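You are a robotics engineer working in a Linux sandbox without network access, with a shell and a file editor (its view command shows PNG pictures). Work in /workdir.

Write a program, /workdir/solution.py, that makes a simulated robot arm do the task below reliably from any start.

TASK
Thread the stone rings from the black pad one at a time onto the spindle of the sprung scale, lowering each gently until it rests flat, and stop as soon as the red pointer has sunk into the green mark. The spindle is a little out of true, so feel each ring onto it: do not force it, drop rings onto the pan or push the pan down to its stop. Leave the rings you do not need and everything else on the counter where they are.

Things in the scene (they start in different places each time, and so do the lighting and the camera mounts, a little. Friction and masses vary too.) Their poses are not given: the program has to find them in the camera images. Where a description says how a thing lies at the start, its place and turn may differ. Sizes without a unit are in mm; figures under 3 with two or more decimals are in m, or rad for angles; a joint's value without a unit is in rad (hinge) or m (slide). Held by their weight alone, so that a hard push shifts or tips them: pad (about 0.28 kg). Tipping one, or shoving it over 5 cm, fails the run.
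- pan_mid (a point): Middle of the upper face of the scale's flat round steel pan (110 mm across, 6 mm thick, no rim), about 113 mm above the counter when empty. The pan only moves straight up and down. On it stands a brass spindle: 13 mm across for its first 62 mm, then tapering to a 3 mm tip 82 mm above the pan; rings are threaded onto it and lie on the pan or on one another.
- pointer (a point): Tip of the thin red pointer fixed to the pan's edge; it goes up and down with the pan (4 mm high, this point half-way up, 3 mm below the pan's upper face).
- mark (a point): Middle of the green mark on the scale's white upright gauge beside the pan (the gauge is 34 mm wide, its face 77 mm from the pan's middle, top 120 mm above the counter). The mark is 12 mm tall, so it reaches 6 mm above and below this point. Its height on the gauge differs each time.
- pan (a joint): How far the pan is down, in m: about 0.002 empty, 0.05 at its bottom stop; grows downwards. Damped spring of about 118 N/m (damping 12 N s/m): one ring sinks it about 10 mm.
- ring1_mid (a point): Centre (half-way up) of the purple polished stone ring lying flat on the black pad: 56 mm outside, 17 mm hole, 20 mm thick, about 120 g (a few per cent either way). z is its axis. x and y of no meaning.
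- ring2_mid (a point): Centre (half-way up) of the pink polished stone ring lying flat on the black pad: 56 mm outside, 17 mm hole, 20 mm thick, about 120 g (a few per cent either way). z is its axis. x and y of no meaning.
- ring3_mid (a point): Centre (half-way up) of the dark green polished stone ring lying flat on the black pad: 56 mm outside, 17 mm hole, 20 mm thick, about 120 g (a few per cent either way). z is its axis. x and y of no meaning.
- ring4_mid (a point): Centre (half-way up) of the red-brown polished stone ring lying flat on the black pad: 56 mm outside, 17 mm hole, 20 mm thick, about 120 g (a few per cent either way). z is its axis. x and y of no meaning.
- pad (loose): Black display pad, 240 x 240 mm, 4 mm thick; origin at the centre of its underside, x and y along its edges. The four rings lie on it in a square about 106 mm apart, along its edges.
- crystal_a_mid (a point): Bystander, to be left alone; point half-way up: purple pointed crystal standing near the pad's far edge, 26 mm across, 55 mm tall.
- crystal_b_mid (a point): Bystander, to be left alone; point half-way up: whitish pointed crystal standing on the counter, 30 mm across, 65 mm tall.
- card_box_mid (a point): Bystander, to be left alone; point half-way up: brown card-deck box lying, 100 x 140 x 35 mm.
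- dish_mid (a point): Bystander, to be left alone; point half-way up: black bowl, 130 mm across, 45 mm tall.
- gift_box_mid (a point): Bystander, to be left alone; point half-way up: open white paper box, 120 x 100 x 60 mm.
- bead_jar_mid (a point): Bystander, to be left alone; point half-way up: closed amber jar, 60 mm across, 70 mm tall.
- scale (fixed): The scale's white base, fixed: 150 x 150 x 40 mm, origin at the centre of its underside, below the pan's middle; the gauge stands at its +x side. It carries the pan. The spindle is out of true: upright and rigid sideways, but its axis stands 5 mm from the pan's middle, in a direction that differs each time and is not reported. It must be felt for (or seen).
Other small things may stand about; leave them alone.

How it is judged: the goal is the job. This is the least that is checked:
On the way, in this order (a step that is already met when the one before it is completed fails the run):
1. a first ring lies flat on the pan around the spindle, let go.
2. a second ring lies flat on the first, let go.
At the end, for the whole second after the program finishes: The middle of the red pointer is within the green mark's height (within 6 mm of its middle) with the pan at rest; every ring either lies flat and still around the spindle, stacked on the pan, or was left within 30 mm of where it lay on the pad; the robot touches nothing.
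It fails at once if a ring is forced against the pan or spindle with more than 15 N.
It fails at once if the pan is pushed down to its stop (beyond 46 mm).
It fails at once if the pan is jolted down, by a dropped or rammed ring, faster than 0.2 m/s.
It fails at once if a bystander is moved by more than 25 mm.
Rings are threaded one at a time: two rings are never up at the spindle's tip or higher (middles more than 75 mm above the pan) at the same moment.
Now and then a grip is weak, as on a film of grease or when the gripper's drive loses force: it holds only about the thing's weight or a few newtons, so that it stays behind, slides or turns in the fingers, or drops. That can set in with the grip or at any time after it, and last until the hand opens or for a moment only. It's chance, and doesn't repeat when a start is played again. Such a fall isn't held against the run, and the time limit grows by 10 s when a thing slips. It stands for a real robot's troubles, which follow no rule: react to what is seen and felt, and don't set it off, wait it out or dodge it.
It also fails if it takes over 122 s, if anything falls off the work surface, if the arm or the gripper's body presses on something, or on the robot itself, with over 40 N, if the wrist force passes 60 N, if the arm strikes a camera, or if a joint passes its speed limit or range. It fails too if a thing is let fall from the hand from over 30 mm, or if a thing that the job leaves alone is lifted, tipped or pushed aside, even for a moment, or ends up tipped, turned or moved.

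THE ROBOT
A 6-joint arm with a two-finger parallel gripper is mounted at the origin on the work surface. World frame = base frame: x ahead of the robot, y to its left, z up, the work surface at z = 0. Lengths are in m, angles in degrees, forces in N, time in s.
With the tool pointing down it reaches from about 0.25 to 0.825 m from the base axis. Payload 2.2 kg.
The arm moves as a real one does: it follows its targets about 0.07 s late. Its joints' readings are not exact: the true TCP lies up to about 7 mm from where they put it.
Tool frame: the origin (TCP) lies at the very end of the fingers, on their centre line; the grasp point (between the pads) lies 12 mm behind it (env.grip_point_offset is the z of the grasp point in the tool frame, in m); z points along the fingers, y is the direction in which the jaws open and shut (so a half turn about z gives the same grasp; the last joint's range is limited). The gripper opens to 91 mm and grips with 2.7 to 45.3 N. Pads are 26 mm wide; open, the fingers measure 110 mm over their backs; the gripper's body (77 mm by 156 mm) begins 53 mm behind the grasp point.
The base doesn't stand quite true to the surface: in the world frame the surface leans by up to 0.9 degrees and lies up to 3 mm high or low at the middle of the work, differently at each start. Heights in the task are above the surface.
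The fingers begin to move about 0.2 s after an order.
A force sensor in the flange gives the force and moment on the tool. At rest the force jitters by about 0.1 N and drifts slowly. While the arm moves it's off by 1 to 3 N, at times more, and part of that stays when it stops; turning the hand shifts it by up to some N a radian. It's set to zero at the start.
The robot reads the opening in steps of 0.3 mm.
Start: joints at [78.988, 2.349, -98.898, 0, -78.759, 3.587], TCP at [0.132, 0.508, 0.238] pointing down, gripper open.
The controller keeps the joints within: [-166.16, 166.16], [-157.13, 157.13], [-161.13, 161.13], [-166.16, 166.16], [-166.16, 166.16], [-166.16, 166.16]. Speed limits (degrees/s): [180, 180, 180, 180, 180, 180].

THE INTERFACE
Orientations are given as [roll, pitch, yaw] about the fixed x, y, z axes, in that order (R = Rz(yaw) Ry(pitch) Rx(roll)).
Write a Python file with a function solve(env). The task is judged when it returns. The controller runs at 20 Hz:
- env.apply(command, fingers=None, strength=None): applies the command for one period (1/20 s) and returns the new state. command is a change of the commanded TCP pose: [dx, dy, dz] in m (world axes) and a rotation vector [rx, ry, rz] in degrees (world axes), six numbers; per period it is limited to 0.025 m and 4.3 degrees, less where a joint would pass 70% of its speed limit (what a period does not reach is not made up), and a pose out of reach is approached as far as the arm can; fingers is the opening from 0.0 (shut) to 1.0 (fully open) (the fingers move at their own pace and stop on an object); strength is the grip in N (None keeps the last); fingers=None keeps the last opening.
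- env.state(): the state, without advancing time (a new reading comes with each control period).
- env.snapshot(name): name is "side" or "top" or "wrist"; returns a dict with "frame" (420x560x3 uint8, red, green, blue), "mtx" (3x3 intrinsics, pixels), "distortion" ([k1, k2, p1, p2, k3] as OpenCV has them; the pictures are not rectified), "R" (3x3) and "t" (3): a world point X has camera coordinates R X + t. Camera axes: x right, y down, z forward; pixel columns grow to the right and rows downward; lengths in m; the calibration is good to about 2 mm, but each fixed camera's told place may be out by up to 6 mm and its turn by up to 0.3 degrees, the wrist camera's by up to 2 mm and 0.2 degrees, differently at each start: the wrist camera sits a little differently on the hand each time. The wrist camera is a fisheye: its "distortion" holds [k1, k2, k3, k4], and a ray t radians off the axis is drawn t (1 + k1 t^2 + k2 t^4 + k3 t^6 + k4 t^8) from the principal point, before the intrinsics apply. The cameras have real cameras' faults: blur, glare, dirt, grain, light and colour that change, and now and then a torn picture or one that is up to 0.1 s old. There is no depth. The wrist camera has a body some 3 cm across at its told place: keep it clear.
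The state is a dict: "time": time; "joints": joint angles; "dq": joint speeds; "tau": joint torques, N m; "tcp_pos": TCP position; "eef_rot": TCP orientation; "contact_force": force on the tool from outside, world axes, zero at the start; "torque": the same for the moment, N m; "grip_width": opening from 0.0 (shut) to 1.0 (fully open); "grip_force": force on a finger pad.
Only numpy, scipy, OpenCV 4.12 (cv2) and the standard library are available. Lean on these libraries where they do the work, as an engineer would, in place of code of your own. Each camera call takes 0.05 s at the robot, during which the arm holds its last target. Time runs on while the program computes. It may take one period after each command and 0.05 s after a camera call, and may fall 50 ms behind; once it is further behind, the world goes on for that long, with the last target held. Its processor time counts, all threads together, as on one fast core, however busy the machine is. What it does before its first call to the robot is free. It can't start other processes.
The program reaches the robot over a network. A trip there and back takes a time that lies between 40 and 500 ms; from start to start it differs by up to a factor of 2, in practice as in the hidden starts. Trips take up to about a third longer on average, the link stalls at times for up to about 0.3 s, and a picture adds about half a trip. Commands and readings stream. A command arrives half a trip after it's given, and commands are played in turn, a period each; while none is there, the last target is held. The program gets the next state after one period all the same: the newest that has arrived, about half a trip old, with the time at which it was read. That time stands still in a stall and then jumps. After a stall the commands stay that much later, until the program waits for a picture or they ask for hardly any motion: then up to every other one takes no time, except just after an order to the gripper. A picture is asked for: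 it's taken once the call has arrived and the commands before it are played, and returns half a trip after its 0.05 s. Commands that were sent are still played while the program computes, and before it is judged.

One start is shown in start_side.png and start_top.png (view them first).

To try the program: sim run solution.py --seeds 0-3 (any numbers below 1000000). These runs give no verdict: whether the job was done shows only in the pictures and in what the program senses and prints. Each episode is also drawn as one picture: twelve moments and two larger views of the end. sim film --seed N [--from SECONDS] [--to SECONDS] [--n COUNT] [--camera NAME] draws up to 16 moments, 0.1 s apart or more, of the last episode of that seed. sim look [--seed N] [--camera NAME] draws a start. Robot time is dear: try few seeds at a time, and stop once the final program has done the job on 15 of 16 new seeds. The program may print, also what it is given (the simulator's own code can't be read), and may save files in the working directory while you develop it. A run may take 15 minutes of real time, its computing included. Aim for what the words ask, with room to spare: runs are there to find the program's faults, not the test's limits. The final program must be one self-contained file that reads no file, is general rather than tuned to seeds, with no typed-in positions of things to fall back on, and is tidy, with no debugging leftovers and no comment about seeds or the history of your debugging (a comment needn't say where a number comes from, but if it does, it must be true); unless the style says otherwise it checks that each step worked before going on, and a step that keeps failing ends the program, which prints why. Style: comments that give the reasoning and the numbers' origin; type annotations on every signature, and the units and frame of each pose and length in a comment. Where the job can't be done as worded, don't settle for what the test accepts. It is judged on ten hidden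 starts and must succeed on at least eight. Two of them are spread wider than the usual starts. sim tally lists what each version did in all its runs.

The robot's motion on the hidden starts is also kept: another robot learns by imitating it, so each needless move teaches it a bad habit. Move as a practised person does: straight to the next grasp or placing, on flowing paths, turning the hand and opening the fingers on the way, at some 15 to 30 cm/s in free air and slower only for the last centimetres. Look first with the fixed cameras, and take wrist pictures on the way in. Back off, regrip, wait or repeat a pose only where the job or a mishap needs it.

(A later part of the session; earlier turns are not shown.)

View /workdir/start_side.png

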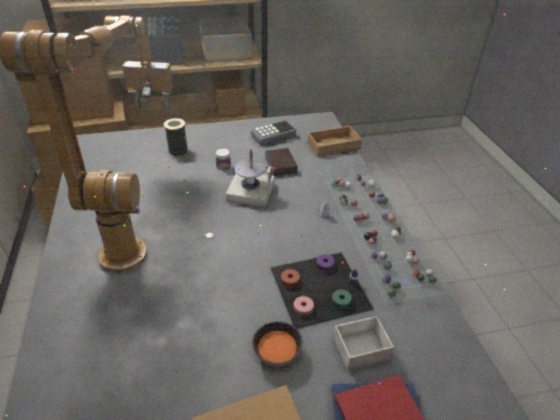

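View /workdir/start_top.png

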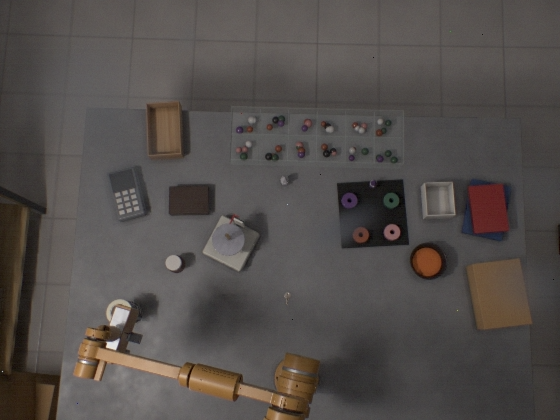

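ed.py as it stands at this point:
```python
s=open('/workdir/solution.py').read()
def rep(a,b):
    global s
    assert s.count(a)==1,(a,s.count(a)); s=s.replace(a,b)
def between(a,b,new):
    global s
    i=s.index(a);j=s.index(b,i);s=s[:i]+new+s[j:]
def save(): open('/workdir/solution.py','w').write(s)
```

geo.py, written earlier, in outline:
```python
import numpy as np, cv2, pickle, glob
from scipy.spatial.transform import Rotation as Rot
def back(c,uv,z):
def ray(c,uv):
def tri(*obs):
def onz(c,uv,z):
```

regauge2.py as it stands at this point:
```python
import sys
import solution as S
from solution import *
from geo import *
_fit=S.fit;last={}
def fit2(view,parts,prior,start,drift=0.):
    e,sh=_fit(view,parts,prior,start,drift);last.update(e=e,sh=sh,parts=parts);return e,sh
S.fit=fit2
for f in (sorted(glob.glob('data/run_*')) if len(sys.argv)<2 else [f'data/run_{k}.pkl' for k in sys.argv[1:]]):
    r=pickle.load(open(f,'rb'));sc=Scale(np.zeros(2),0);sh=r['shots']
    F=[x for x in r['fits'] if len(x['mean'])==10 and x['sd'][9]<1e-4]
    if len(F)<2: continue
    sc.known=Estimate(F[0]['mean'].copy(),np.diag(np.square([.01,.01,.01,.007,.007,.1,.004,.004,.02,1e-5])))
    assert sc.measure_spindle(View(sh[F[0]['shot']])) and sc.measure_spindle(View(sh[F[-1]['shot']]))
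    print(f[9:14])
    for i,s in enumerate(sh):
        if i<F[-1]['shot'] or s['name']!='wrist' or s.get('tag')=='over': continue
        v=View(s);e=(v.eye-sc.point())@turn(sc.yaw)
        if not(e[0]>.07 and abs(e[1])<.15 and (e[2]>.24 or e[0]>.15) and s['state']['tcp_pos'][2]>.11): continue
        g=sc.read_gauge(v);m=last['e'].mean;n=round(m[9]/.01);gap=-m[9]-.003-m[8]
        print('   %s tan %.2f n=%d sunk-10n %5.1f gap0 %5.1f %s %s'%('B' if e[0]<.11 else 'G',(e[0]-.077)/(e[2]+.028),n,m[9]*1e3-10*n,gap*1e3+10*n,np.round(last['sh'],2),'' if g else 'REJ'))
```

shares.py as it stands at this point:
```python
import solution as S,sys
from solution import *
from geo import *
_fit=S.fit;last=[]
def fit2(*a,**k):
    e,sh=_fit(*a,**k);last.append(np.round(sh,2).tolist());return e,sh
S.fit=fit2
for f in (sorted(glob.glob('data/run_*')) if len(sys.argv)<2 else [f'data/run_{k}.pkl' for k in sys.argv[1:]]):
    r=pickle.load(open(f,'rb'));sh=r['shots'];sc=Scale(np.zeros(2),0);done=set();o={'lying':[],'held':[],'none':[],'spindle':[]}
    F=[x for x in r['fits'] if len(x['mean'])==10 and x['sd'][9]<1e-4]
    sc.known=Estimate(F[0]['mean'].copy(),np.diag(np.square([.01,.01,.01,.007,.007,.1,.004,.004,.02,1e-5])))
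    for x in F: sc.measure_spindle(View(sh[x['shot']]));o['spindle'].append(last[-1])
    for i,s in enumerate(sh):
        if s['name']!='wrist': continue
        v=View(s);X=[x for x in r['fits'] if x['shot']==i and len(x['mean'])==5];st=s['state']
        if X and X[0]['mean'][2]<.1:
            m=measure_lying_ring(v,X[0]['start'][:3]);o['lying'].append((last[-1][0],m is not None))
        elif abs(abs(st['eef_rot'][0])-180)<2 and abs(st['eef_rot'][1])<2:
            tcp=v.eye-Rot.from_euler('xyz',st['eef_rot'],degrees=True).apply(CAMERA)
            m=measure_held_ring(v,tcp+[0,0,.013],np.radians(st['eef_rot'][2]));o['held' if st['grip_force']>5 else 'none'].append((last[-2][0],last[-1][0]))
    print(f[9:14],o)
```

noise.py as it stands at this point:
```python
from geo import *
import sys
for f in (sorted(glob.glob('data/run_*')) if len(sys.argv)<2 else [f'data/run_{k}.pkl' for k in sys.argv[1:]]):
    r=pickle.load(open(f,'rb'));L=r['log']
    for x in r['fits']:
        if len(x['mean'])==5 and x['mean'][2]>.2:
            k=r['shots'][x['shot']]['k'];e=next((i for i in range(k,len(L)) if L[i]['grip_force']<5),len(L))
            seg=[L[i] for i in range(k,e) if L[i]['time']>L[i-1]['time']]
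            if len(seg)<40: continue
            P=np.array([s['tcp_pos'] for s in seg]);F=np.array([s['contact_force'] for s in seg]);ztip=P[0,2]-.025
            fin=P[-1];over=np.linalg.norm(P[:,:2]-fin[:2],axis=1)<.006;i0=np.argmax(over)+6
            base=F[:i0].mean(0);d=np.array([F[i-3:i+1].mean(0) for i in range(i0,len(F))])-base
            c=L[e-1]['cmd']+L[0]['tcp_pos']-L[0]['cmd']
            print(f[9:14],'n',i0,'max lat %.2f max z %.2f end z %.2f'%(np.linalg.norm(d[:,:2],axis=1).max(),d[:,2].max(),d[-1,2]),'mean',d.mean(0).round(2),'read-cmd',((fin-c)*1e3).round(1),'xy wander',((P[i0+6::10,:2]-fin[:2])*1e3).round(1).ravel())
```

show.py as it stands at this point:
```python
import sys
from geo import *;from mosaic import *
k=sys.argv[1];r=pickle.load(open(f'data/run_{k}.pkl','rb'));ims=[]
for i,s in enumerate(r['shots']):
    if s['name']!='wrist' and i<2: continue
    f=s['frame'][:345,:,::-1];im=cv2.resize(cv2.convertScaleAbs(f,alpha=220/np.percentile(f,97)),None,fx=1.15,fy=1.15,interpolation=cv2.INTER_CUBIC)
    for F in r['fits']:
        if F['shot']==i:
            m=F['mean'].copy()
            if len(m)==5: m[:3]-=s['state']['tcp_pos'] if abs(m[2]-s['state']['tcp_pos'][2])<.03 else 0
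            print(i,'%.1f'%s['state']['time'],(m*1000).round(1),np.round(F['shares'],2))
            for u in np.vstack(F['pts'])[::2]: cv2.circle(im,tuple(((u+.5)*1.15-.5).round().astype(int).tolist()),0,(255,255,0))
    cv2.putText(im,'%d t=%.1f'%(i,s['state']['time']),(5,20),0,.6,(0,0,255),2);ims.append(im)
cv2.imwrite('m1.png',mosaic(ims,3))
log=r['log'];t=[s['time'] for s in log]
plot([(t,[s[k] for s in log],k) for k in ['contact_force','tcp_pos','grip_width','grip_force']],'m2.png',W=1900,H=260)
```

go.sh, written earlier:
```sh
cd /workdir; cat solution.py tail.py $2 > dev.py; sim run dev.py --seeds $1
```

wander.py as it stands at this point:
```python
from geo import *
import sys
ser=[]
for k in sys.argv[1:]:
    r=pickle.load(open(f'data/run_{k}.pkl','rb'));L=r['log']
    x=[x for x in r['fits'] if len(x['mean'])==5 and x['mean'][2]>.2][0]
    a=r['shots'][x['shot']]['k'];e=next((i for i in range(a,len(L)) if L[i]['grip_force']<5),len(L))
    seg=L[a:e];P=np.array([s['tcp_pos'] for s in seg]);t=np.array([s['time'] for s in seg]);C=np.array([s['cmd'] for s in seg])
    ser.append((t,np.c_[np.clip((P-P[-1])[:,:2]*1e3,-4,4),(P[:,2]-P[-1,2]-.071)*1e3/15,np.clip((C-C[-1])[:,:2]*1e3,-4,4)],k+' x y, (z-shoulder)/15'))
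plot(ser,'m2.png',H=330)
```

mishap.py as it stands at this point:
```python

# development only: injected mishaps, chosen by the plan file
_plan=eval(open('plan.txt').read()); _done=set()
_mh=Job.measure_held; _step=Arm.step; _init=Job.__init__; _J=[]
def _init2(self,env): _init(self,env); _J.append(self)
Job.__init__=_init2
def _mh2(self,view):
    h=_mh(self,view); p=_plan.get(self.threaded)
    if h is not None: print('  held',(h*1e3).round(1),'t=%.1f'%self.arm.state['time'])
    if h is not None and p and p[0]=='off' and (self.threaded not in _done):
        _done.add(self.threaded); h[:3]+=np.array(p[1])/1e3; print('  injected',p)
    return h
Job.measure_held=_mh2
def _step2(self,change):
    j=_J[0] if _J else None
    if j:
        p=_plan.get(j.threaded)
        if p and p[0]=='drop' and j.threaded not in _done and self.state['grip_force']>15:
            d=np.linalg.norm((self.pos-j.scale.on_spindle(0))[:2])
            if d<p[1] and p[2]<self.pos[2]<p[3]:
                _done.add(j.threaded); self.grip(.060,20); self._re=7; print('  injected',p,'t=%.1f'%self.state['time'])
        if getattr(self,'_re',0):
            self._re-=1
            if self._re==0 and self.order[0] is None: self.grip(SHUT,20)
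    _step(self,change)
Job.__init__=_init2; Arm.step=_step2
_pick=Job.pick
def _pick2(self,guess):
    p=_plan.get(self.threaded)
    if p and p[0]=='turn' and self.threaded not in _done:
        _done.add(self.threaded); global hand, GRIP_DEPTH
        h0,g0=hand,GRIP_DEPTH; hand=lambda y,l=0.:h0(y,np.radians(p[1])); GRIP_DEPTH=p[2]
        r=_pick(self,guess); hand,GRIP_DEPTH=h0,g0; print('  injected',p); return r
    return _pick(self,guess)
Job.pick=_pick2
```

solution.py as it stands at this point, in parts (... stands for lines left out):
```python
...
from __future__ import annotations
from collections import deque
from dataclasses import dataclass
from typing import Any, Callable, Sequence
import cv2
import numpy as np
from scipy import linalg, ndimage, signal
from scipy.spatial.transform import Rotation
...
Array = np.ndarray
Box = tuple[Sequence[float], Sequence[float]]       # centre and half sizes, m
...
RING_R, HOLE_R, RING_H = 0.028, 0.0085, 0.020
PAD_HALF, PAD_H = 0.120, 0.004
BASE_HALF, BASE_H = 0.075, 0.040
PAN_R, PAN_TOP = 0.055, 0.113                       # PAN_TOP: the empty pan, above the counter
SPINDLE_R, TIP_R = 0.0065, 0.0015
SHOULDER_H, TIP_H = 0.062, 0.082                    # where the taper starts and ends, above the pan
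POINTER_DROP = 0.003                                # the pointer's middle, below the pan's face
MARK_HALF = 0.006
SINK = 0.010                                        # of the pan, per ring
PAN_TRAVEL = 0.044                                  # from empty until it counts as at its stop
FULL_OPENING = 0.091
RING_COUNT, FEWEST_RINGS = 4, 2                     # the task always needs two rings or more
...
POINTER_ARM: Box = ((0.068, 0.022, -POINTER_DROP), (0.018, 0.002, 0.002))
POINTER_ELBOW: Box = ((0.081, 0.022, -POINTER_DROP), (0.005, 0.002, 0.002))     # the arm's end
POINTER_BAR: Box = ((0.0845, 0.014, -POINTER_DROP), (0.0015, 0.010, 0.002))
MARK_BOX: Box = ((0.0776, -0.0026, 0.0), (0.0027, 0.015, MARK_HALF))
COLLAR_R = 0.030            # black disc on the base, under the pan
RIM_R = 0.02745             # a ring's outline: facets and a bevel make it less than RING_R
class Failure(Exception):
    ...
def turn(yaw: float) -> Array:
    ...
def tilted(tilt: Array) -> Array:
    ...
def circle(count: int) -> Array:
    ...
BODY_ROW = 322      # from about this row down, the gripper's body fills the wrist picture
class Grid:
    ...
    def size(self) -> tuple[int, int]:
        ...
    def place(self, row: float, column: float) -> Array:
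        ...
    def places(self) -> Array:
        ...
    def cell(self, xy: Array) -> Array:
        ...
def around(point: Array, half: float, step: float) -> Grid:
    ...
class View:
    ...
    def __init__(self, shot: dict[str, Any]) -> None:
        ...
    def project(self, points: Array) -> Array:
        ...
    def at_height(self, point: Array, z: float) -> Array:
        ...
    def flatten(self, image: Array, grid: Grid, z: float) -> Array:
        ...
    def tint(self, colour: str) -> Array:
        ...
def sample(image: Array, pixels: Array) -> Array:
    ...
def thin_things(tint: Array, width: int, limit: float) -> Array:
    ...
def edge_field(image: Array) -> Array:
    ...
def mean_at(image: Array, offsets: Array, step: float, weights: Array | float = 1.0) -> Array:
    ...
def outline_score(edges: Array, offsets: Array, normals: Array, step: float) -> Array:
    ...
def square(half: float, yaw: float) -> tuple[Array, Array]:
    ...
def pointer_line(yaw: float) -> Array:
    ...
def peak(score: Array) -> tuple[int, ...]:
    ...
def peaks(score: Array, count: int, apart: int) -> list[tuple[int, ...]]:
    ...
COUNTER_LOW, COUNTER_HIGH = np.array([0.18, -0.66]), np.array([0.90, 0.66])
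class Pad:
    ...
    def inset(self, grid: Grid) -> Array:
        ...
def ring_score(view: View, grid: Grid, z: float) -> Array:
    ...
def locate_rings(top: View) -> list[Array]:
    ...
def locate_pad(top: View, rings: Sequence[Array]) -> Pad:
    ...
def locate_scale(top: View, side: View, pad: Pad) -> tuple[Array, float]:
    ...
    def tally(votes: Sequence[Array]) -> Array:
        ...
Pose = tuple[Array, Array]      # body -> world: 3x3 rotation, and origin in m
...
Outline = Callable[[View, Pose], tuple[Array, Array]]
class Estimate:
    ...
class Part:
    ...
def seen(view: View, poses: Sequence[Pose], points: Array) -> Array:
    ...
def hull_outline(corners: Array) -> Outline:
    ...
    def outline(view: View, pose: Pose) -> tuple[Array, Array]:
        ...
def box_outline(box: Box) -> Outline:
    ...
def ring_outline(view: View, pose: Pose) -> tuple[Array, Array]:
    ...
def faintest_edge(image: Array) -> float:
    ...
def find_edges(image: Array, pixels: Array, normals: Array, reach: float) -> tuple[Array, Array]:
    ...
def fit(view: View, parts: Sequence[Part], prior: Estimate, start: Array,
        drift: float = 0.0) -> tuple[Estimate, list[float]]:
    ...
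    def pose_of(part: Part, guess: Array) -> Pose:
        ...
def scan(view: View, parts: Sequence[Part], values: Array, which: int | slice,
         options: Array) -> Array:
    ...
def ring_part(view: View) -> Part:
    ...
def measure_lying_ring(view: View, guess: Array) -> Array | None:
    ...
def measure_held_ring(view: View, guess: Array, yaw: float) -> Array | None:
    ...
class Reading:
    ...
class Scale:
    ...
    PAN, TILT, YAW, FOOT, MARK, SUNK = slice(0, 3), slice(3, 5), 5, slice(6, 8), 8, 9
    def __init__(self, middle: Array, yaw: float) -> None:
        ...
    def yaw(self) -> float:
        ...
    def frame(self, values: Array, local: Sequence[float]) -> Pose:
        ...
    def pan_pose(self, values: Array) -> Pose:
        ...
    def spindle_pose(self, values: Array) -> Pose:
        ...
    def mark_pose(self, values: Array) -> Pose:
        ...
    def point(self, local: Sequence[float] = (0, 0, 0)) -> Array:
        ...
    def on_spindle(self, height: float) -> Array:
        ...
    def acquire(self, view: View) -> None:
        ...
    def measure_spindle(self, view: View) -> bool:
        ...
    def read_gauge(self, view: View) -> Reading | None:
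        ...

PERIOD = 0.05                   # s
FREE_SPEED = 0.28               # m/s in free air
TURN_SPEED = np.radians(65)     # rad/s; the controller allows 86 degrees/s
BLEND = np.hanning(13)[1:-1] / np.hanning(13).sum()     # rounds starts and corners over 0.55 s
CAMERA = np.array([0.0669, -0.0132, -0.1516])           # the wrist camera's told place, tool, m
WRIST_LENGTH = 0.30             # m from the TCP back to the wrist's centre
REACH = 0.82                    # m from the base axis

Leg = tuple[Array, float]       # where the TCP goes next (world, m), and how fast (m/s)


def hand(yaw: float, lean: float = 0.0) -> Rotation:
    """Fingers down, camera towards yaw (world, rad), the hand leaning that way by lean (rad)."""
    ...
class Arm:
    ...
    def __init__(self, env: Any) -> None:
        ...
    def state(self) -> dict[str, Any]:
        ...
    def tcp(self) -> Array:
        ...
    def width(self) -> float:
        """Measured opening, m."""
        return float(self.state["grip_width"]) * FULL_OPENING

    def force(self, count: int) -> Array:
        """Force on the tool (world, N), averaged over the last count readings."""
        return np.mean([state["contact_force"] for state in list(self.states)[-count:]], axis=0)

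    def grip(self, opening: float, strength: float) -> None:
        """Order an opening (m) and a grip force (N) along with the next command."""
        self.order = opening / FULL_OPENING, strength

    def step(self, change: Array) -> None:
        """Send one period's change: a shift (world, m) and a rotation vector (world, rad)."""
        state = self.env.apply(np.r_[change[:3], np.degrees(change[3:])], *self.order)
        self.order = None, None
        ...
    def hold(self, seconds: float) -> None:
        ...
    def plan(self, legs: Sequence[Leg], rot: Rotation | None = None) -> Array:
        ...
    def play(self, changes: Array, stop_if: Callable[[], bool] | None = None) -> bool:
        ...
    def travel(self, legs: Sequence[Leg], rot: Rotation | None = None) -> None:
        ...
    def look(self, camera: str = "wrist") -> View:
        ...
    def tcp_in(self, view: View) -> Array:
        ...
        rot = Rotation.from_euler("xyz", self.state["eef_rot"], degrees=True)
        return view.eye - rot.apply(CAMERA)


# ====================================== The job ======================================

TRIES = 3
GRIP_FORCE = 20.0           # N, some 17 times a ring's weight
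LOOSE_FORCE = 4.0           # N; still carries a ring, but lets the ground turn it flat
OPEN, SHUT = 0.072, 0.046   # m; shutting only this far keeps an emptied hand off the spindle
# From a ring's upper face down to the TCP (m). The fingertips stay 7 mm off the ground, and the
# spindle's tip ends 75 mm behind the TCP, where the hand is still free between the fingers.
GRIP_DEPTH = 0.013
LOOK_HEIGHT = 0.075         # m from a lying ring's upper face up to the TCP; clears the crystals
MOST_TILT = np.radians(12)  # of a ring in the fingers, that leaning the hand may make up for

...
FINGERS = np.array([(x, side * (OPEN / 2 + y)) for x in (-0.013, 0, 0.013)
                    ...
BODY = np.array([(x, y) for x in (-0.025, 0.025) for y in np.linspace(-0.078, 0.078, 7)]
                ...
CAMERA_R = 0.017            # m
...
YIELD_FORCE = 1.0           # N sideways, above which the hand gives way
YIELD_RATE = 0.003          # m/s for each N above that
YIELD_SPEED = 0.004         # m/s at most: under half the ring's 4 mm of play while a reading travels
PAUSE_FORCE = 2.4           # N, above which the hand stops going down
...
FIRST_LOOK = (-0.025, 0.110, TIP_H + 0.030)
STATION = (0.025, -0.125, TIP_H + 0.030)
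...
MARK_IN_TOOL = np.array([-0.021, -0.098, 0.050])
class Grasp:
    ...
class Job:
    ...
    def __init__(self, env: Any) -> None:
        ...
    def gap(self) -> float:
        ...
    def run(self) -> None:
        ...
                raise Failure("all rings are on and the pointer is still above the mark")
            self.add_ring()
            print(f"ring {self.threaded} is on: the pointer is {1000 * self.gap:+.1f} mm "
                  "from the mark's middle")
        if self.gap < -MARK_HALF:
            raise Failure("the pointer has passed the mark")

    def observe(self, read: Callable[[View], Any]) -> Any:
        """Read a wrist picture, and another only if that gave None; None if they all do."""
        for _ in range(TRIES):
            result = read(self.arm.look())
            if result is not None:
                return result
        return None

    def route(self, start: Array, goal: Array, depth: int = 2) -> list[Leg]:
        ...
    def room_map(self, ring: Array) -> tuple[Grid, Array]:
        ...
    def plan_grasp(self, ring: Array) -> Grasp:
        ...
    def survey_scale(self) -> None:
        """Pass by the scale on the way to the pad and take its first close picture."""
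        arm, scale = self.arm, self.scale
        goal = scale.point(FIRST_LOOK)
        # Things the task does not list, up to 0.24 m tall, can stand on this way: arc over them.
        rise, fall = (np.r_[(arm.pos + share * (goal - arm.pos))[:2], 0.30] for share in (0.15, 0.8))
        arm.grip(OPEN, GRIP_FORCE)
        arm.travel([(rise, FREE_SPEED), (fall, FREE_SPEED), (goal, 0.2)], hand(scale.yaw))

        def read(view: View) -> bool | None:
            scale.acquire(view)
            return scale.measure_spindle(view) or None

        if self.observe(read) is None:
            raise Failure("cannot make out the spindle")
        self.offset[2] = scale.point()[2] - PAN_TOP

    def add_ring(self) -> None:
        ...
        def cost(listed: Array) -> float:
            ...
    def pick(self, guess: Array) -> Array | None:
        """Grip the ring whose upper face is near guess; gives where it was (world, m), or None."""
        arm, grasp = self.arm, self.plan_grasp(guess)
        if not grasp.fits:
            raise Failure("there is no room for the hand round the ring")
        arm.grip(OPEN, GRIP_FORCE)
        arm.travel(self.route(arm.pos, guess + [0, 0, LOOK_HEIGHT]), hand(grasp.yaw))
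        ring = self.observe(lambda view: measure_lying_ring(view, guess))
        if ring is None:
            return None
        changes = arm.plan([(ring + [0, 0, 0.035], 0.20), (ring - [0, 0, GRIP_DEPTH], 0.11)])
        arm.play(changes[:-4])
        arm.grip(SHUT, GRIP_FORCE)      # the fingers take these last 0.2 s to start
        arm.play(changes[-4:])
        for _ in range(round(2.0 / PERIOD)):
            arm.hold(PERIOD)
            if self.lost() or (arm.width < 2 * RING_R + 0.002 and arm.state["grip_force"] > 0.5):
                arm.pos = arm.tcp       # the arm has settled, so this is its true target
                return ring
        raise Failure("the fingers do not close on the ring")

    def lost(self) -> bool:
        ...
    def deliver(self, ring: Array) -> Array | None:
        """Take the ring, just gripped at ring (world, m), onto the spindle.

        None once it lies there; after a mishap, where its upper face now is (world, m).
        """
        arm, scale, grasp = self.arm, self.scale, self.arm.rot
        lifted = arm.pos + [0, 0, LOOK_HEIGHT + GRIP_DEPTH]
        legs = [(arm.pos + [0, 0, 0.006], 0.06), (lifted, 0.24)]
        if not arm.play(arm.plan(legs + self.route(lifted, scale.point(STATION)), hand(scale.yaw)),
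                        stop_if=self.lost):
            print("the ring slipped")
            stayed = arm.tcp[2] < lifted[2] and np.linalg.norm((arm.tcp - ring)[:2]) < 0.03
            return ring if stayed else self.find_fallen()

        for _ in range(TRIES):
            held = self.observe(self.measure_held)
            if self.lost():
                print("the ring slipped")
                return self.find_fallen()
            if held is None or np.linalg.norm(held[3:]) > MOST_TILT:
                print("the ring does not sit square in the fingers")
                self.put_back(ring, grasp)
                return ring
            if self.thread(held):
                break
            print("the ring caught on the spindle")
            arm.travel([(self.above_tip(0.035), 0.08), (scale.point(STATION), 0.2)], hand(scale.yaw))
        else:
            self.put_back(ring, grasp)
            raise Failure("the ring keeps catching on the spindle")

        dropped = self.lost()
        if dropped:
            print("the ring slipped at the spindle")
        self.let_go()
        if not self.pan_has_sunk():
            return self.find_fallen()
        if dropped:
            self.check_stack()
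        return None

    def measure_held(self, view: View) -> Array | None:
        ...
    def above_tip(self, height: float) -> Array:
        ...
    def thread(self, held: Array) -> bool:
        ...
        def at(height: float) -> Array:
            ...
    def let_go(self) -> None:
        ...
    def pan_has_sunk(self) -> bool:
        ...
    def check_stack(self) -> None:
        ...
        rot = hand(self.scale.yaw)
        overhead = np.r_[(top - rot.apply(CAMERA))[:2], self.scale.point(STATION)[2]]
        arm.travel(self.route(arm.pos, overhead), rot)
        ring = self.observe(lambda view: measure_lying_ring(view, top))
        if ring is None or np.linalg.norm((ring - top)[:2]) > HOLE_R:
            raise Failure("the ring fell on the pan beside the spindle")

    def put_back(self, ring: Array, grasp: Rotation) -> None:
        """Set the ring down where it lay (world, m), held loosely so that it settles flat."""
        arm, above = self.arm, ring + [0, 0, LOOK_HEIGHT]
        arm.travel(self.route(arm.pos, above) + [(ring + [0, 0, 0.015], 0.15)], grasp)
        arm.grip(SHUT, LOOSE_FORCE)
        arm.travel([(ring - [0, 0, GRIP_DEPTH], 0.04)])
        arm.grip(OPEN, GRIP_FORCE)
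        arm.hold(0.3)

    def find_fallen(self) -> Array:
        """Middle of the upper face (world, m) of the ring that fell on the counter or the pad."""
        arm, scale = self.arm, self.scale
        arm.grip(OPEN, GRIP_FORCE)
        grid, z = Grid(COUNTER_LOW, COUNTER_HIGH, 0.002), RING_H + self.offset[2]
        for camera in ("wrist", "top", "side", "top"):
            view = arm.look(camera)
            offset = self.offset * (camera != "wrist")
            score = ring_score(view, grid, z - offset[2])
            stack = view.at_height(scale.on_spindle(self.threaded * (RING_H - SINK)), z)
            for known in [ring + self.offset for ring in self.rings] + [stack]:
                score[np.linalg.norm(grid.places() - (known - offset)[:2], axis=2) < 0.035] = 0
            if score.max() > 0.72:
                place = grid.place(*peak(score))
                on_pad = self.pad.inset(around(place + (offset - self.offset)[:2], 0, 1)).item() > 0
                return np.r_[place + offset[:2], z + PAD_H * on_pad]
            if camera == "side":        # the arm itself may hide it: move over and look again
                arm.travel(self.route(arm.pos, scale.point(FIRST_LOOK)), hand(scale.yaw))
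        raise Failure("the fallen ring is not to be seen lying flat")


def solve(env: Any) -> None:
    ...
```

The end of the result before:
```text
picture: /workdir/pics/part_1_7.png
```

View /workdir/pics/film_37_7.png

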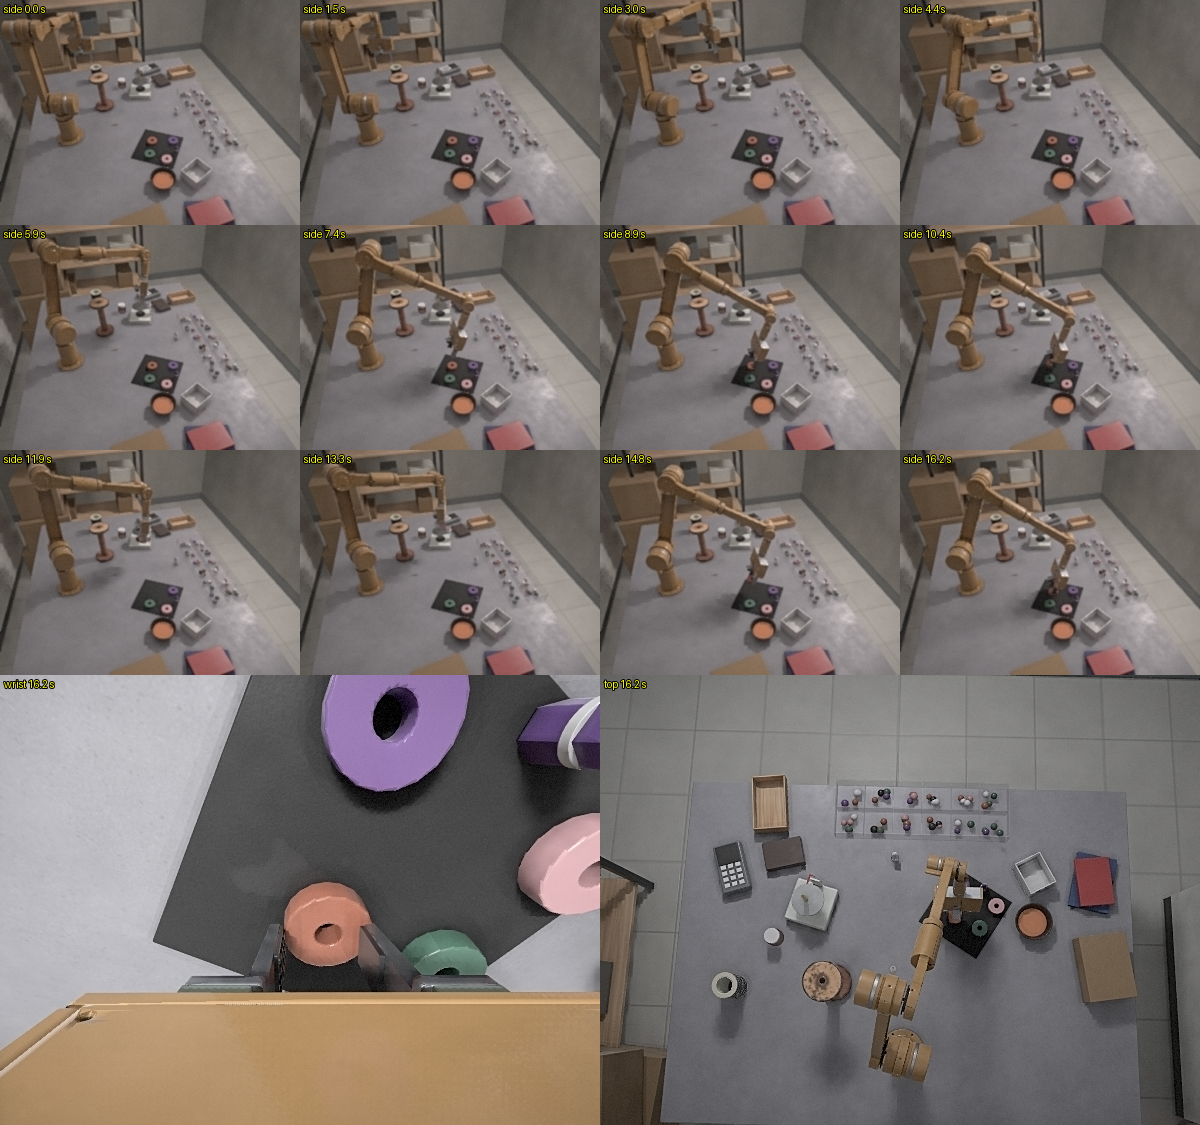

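```bash
cd /workdir; python3 - <<'E'
from ed import *
between('    def put_back','    def find_fallen','''    def put_back(self, ring: Array, grasp: Rotation) -> None:
        """Let the ring go just above where it lay (world, m), so that it settles flat.

        The fingertips stop above its upper face, or they would land on it if it slipped out first.
        """
        arm = self.arm
        legs = self.route(arm.pos, ring + [0, 0, LOOK_HEIGHT]) + [(ring + [0, 0, 0.004], 0.10)]
        arm.play(arm.plan(legs, grasp), stop_if=self.lost)
        arm.move_fingers(OPEN)
        arm.hold(0.3)

''')
rep("LOOSE_FORCE = 4.0           # N; still carries a ring, but lets the ground turn it flat\n","")
rep("GRIP_FORCE = 20.0           # N, some 17 times a ring's weight\n","")
rep("REACH = 0.82 ","GRIP_FORCE = 25.0               # N, some 20 times a ring's weight, as polished stone is slippery\nREACH = 0.82 ")
rep('''    def grip(self, opening: float, strength: float) -> None:
        """Order an opening (m) and a grip force (N) along with the next command."""
        self.order = opening / FULL_OPENING, strength''','''    def move_fingers(self, opening: float) -> None:
        """Order an opening (m) along with the next command."""
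        self.order = opening / FULL_OPENING, GRIP_FORCE''')
s2=s.replace("arm.grip(OPEN, GRIP_FORCE)","arm.move_fingers(OPEN)").replace("arm.grip(SHUT, GRIP_FORCE)","arm.move_fingers(SHUT)")
import ed; ed.s=s2 if 0 else ed.s.replace("arm.grip(OPEN, GRIP_FORCE)","arm.move_fingers(OPEN)").replace("arm.grip(SHUT, GRIP_FORCE)","arm.move_fingers(SHUT)")
rep('''            tcp = ''','''            tcp = ''') if 0 else None
rep('''            held = self.observe(self.measure_held)
''','''            held = self.observe(self.measure_held, give_up=self.lost)
''')
rep('''    def observe(self, read: Callable[[View], Any]) -> Any:''','''    def observe(self, read: Callable[[View], Any], give_up: Callable[[], bool] | None = None) -> Any:''')
rep('''            if result is not None:
                return result''','''            if result is not None or (give_up is not None and give_up()):
                return result''')
save()
E
sed -i 's/self.grip(.060,20)/self.move_fingers(.060)/; s/self.grip(SHUT,20)/self.move_fingers(SHUT)/' mishap.py; sh go.sh 5,8-13 | grep -v drawn
cat > weak.py <<'E'
from geo import *
import sys
for k in sys.argv[1:]:
    L=pickle.load(open(f'data/run_{k}.pkl','rb'))['log']
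    w=[(round(s['time'],1),round(s['grip_force'],1)) for a,s,b in zip(L,L[2:],L[4:]) if all(0<x['grip_force']<18 for x in (a,s,b))]
    if w: print(k,w[0],w[-1],min(x[1] for x in w),len(w))
E
```

```text
seed 5: ran (42.93 s, 1.12 s of it while the program computed)
  peaks (forces smoothed over 0.04 s; joint_speed as a share of its limit): {'wrist_N': 2.46, 'joint_speed': 0.21}
  printed:
    ring 1 is on: the pointer is +17.4 mm from the mark's middle
    ring 2 is on: the pointer is +6.8 mm from the mark's middle
    ring 3 is on: the pointer is -3.3 mm from the mark's middle
    rec 54089
seed 8: ran (49.04 s, 1.02 s of it while the program computed)
  peaks (forces smoothed over 0.04 s; joint_speed as a share of its limit): {'wrist_N': 2.86, 'joint_speed': 0.29}
  printed:
    ring 1 is on: the pointer is +16.4 mm from the mark's middle
    the ring slipped
    ring 2 is on: the pointer is +6.3 mm from the mark's middle
    ring 3 is on: the pointer is -3.6 mm from the mark's middle
    rec 53209
seed 9: ran (31.78 s, 1.0 s of it while the program computed)
  peaks (forces smoothed over 0.04 s; joint_speed as a share of its limit): {'wrist_N': 2.05, 'joint_speed': 0.26}
  printed:
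    ring 1 is on: the pointer is +10.5 mm from the mark's middle
    ring 2 is on: the pointer is +0.6 mm from the mark's middle
    rec 52138
seed 10: ran (30.75 s, 0.97 s of it while the program computed)
  peaks (forces smoothed over 0.04 s; joint_speed as a share of its limit): {'wrist_N': 2.13, 'joint_speed': 0.17}
  printed:
    ring 1 is on: the pointer is +11.8 mm from the mark's middle
    ring 2 is on: the pointer is +1.9 mm from the mark's middle
    rec 85955
seed 11: ran (43.64 s, 0.95 s of it while the program computed)
  peaks (forces smoothed over 0.04 s; joint_speed as a share of its limit): {'wrist_N': 3.12, 'joint_speed': 0.18}
  printed:
    ring 1 is on: the pointer is +23.0 mm from the mark's middle
    ring 2 is on: the pointer is +12.4 mm from the mark's middle
    ring 3 is on: the pointer is +2.9 mm from the mark's middle
    rec 96349
seed 12: ran (37.46 s, 0.99 s of it while the program computed)
  peaks (forces smoothed over 0.04 s; joint_speed as a share of its limit): {'wrist_N': 2.18, 'joint_speed': 0.22}
  printed:
    ring 1 is on: the pointer is +13.4 mm from the mark's middle
    the ring slipped
    ring 2 is on: the pointer is +3.1 mm from the mark's middle
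    rec 23218
seed 13: ran (32.95 s, 0.92 s of it while the program computed)
  peaks (forces smoothed over 0.04 s; joint_speed as a share of its limit): {'wrist_N': 2.1, 'joint_speed': 0.26}
  printed:
    ring 1 is on: the pointer is +14.8 mm from the mark's middle
    ring 2 is on: the pointer is +4.2 mm from the mark's middle
    rec 33596
7 run
```

```bash
cd /workdir; K="54089 53209 52138 85955 96349 23218 33596"; python3 weak.py $(ls data/run_* | cut -c10-14); python3 regauge2.py $K | cut -c1-70;  python3 shares.py $K; python3 noise.py $K | uniq | cut -c1-90; python3 -c "
from geo import *
for k in ('53209','23218'):
    r=pickle.load(open(f'data/run_{k}.pkl','rb'));L=r['log'];i=next(i for i,s in enumerate(L) if s['grip_width']<.57)
    for s in L[i-16:i+30:2]: print('%.2f'%s['time'],s['tcp_pos'],'%.1f %.1f'%(s['grip_width']*91,s['grip_force']))
    print([(s['name'],round(s['state']['time'],1)) for s in r['shots']])
"; python3 show.py 53209 >/dev/null
```

View /workdir/m1.png

```text
19417 (13.1, 4.0) (14.1, 4.0) 4.0 20
23218 (23.1, 3.4) (23.5, 3.3) 3.3 8
53209 (22.3, 3.1) (22.6, 3.1) 3.1 8
54089
   B tan 0.05 n=0 sunk-10n   1.2 gap0  24.9 [0.91 0.84 0.81] 
   G tan 0.80 n=1 sunk-10n   1.1 gap0  27.7 [0.66 0.72 0.77] 
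   B tan 0.05 n=1 sunk-10n   1.6 gap0  25.7 [0.89 0.84 0.76] 
   G tan 0.79 n=2 sunk-10n   1.9 gap0  26.5 [0.74 0.73 0.74] 
   B tan 0.05 n=2 sunk-10n   1.6 gap0  27.4 [0.96 0.83 0.79] 
   G tan 0.79 n=3 sunk-10n   2.1 gap0  26.6 [0.71 0.66 0.67] 
53209
   B tan 0.05 n=0 sunk-10n  -1.6 gap0  24.1 [0.89 0.9  0.74] 
   G tan 0.79 n=1 sunk-10n  -0.2 gap0  26.6 [0.9  0.82 0.66] 
   B tan 0.04 n=1 sunk-10n  -0.1 gap0  25.6 [0.93 0.86 0.76] 
   G tan 0.79 n=2 sunk-10n   0.1 gap0  26.4 [0.9  0.86 0.68] 
   B tan 0.04 n=2 sunk-10n   0.5 gap0  25.8 [1.   0.83 0.75] 
   G tan 0.79 n=3 sunk-10n  -0.3 gap0  26.7 [0.8  0.85 0.73] 
52138
   B tan 0.05 n=0 sunk-10n   0.5 gap0  22.7 [0.9  0.79 0.73] 
   G tan 0.79 n=1 sunk-10n   1.2 gap0  20.2 [0.76 0.86 0.74] 
   B tan 0.05 n=1 sunk-10n   2.4 gap0  19.9 [0.94 0.78 0.8 ] 
   G tan 0.79 n=2 sunk-10n   0.4 gap0  20.6 [0.63 0.81 0.74] 
85955
   B tan 0.05 n=0 sunk-10n   0.6 gap0  20.9 [0.74 0.82 0.73] 
   G tan 0.79 n=1 sunk-10n   1.3 gap0  21.8 [0.8  0.86 0.68] 
   B tan 0.05 n=1 sunk-10n   1.8 gap0  20.0 [0.85 0.92 0.76] 
   G tan 0.79 n=2 sunk-10n   0.6 gap0  22.2 [0.81 0.9  0.71] 
96349
   B tan 0.05 n=0 sunk-10n   0.1 gap0  31.4 [0.88 0.9  0.73] 
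   G tan 0.79 n=1 sunk-10n  -1.6 gap0  33.1 [0.89 0.9  0.75] 
   B tan 0.04 n=1 sunk-10n  -0.3 gap0  30.4 [0.81 0.89 0.76] 
   G tan 0.79 n=2 sunk-10n  -0.9 gap0  32.2 [0.87 0.86 0.74] 
   B tan 0.04 n=2 sunk-10n  -0.0 gap0  34.4 [0.84 0.86 0.83] 
   G tan 0.79 n=3 sunk-10n  -1.2 gap0  33.2 [0.84 0.85 0.6 ] 
23218
   B tan 0.05 n=0 sunk-10n  -0.8 gap0  22.4 [0.91 0.9  0.73] 
   G tan 0.79 n=1 sunk-10n   0.2 gap0  23.5 [0.93 0.84 0.65] 
   B tan 0.04 n=1 sunk-10n  -0.5 gap0  22.4 [1.   0.89 0.76] 
   G tan 0.79 n=2 sunk-10n   0.9 gap0  22.9 [0.85 0.75 0.67] 
33596
   B tan 0.05 n=0 sunk-10n   0.8 gap0  26.1 [0.91 0.89 0.73] 
   G tan 0.79 n=1 sunk-10n   0.4 gap0  24.7 [0.64 0.8  0.75] 
   B tan 0.05 n=1 sunk-10n   2.2 gap0  24.1 [0.98 0.86 0.76] 
   G tan 0.79 n=2 sunk-10n   1.4 gap0  23.6 [0.76 0.67 0.71] 
54089 {'lying': [(0.83, True), (0.86, True), (0.79, True)], 'held': [(0.81, 0.8), (0.76, 0.41), (0.8, 0.77)], 'none': [(0.05, 0.04)], 'spindle': [[0.89, 0.97, 0.88], [0.76, 0.81, 0.84]]}
53209 {'lying': [(0.86, True), (0.73, True), (0.77, True), (0.88, True)], 'held': [(0.79, 0.8), (0.79, 0.77), (0.68, 0.71)], 'none': [(0.05, 0.07)], 'spindle': [[0.91, 0.97, 0.87], [0.95, 0.82, 0.9]]}
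52138 {'lying': [(0.77, True), (0.79, True)], 'held': [(0.66, 0.71), (0.7, 0.76)], 'none': [(0.02, 0.01)], 'spindle': [[1.0, 0.97, 0.87], [0.86, 0.86, 0.79]]}
85955 {'lying': [(0.76, True), (0.75, True)], 'held': [(0.73, 0.73), (0.81, 0.8)], 'none': [(0.05, 0.06)], 'spindle': [[1.0, 0.96, 0.87], [0.95, 0.87, 0.79]]}
96349 {'lying': [(0.72, True), (0.77, True), (0.76, True)], 'held': [(0.84, 0.46), (0.75, 0.54), (0.82, 0.53)], 'none': [(0.09, 0.04)], 'spindle': [[0.92, 0.96, 0.85], [0.88, 0.83, 0.87]]}
23218 {'lying': [(0.94, True), (0.96, True), (0.95, True)], 'held': [(0.73, 0.71), (0.65, 0.43)], 'none': [(0.12, 0.28)], 'spindle': [[0.93, 0.97, 0.9], [0.9, 0.77, 0.87]]}
33596 {'lying': [(0.81, True), (0.8, True)], 'held': [(0.73, 0.78), (0.74, 0.75)], 'none': [(0.09, 0.07)], 'spindle': [[1.0, 0.97, 0.85], [0.86, 0.77, 0.89]]}
54089 n 33 max lat 0.98 max z 1.34 end z 1.14 mean [-0.29  0.26  0.36] read-cmd [ 0.3  0.4
54089 n 33 max lat 0.95 max z 1.52 end z 1.31 mean [0.12 0.39 0.6 ] read-cmd [ 0.3  0.4 -0
54089 n 33 max lat 0.95 max z 1.68 end z 1.23 mean [-0.02  0.23  0.54] read-cmd [ 0.3  0.4
53209 n 33 max lat 0.81 max z 1.70 end z 1.59 mean [-0.23  0.37  0.59] read-cmd [0.2 0.5 0
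53209 n 32 max lat 1.47 max z 1.64 end z 1.64 mean [0.35 0.19 0.48] read-cmd [ 0.2  0.5 -1
53209 n 33 max lat 1.16 max z 1.49 end z 1.04 mean [0.04 0.47 0.56] read-cmd [ 0.3  0.3 -3
52138 n 33 max lat 0.80 max z 1.57 end z 1.34 mean [0.04 0.25 0.44] read-cmd [-0.   1.1 -3
52138 n 34 max lat 0.87 max z 0.98 end z 0.97 mean [-0.17  0.07  0.3 ] read-cmd [ 0.1  0.7
85955 n 31 max lat 1.03 max z 1.08 end z 1.02 mean [-0.07  0.44  0.41] read-cmd [ 0.3  0.4
85955 n 33 max lat 0.99 max z 1.03 end z 0.95 mean [-0.19  0.24  0.15] read-cmd [ 0.3  0.3
96349 n 33 max lat 1.40 max z 1.61 end z 1.61 mean [-0.03  0.39  0.37] read-cmd [ 0.2  0.6
96349 n 33 max lat 1.13 max z 1.70 end z 1.70 mean [0.29 0.31 0.63] read-cmd [ 0.2  0.6 -1
96349 n 34 max lat 0.75 max z 1.87 end z 1.84 mean [0.07 0.28 0.7 ] read-cmd [ 0.3  0.2 -1
23218 n 35 max lat 1.13 max z 2.05 end z 1.98 mean [-0.01  0.18  0.48] read-cmd [ 0.   0.8
23218 n 34 max lat 0.74 max z 1.23 end z 1.04 mean [-0.19  0.04  0.43] read-cmd [ 0.1  0.6
33596 n 35 max lat 0.84 max z 1.50 end z 1.50 mean [0.04 0.24 0.39] read-cmd [  0.3   0.5 
33596 n 34 max lat 0.83 max z 1.17 end z 1.06 mean [-0.01  0.25  0.35] read-cmd [ 0.2  0.5
22.00 [ 0.4199 -0.199   0.0119] 56.4 25.0
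22.12 [ 0.4199 -0.199   0.0119] 56.4 18.7
22.23 [ 0.4199 -0.199   0.0119] 57.3 3.2
22.31 [ 0.4199 -0.199   0.0119] 57.3 3.1
22.43 [ 0.4199 -0.199   0.0119] 57.3 3.1
22.52 [ 0.4199 -0.199   0.0122] 57.3 3.1
22.59 [ 0.4185 -0.1985  0.0154] 57.0 3.1
22.70 [ 0.4151 -0.1972  0.027 ] 55.1 0.7
22.77 [ 0.4144 -0.1968  0.0388] 48.2 0.0
22.93 [ 0.4171 -0.195   0.0734] 46.0 0.0
23.02 [ 0.4221 -0.1885  0.0914] 46.0 0.0
23.08 [ 0.4279 -0.1801  0.1024] 46.0 0.0
23.20 [ 0.441  -0.1609  0.1175] 46.0 0.0
23.30 [ 0.4485 -0.1504  0.1253] 46.0 0.0
23.42 [ 0.4512 -0.1483  0.1281] 46.0 0.0
23.52 [ 0.4507 -0.1496  0.1281] 46.3 0.0
23.60 [ 0.4495 -0.1554  0.1279] 52.9 0.0
23.73 [ 0.4413 -0.1716  0.1205] 66.1 0.0
23.80 [ 0.4341 -0.1824  0.1146] 70.9 0.0
23.87 [ 0.4288 -0.1905  0.1106] 71.8 0.0
24.43 [ 0.4205 -0.1988  0.1007] 72.1 0.0
24.53 [ 0.4203 -0.1987  0.1004] 72.1 0.0
24.62 [ 0.4202 -0.1989  0.1003] 72.1 0.0
[('top', 0.3), ('side', 0.7), ('wrist', 4.4), ('wrist', 7.3), ('wrist', 11.5), ('wrist', 17.8), ('wrist', 20.2), ('wrist', 24.3), ('wrist', 28.6), ('wrist', 34.6), ('wrist', 37.2), ('wrist', 41.8), ('wrist', 47.6)]
22.83 [ 0.4962 -0.1653  0.0148] 56.7 24.1
22.93 [ 0.4962 -0.1653  0.0148] 56.4 25.0
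23.03 [ 0.4962 -0.1653  0.0148] 56.4 10.5
23.12 [ 0.4963 -0.165   0.0147] 57.0 3.4
23.22 [ 0.4963 -0.1648  0.0147] 57.0 3.3
23.34 [ 0.4964 -0.1647  0.0147] 57.0 3.3
23.43 [ 0.4964 -0.1646  0.0148] 57.0 3.3
23.53 [ 0.4944 -0.1641  0.0184] 56.1 3.1
23.64 [ 0.4912 -0.1633  0.0308] 51.6 0.0
23.73 [ 0.4907 -0.1631  0.0483] 46.9 0.0
23.81 [ 0.4913 -0.1622  0.065 ] 46.3 0.0
23.93 [ 0.4917 -0.1546  0.0905] 46.0 0.0
24.03 [ 0.4922 -0.1398  0.1066] 46.0 0.0
24.12 [ 0.4934 -0.1259  0.1184] 46.0 0.0
24.23 [ 0.4937 -0.1188  0.1239] 46.0 0.0
24.32 [ 0.4936 -0.1183  0.1242] 46.0 0.0
24.44 [ 0.4925 -0.1216  0.1228] 49.1 0.0
24.52 [ 0.4912 -0.1297  0.1176] 57.0 0.0
24.64 [ 0.493  -0.1465  0.1096] 69.0 0.0
25.31 [ 0.4959 -0.1649  0.1024] 72.1 0.0
25.40 [ 0.4959 -0.1649  0.1024] 72.1 0.0
25.50 [ 0.496  -0.1649  0.1024] 72.1 0.0
25.58 [ 0.496  -0.1649  0.1024] 72.1 0.0
[('top', 0.3), ('side', 0.9), ('wrist', 4.5), ('wrist', 7.9), ('wrist', 12.3), ('wrist', 18.8), ('wrist', 21.2), ('wrist', 25.2), ('wrist', 30.0), ('wrist', 36.0)]
```

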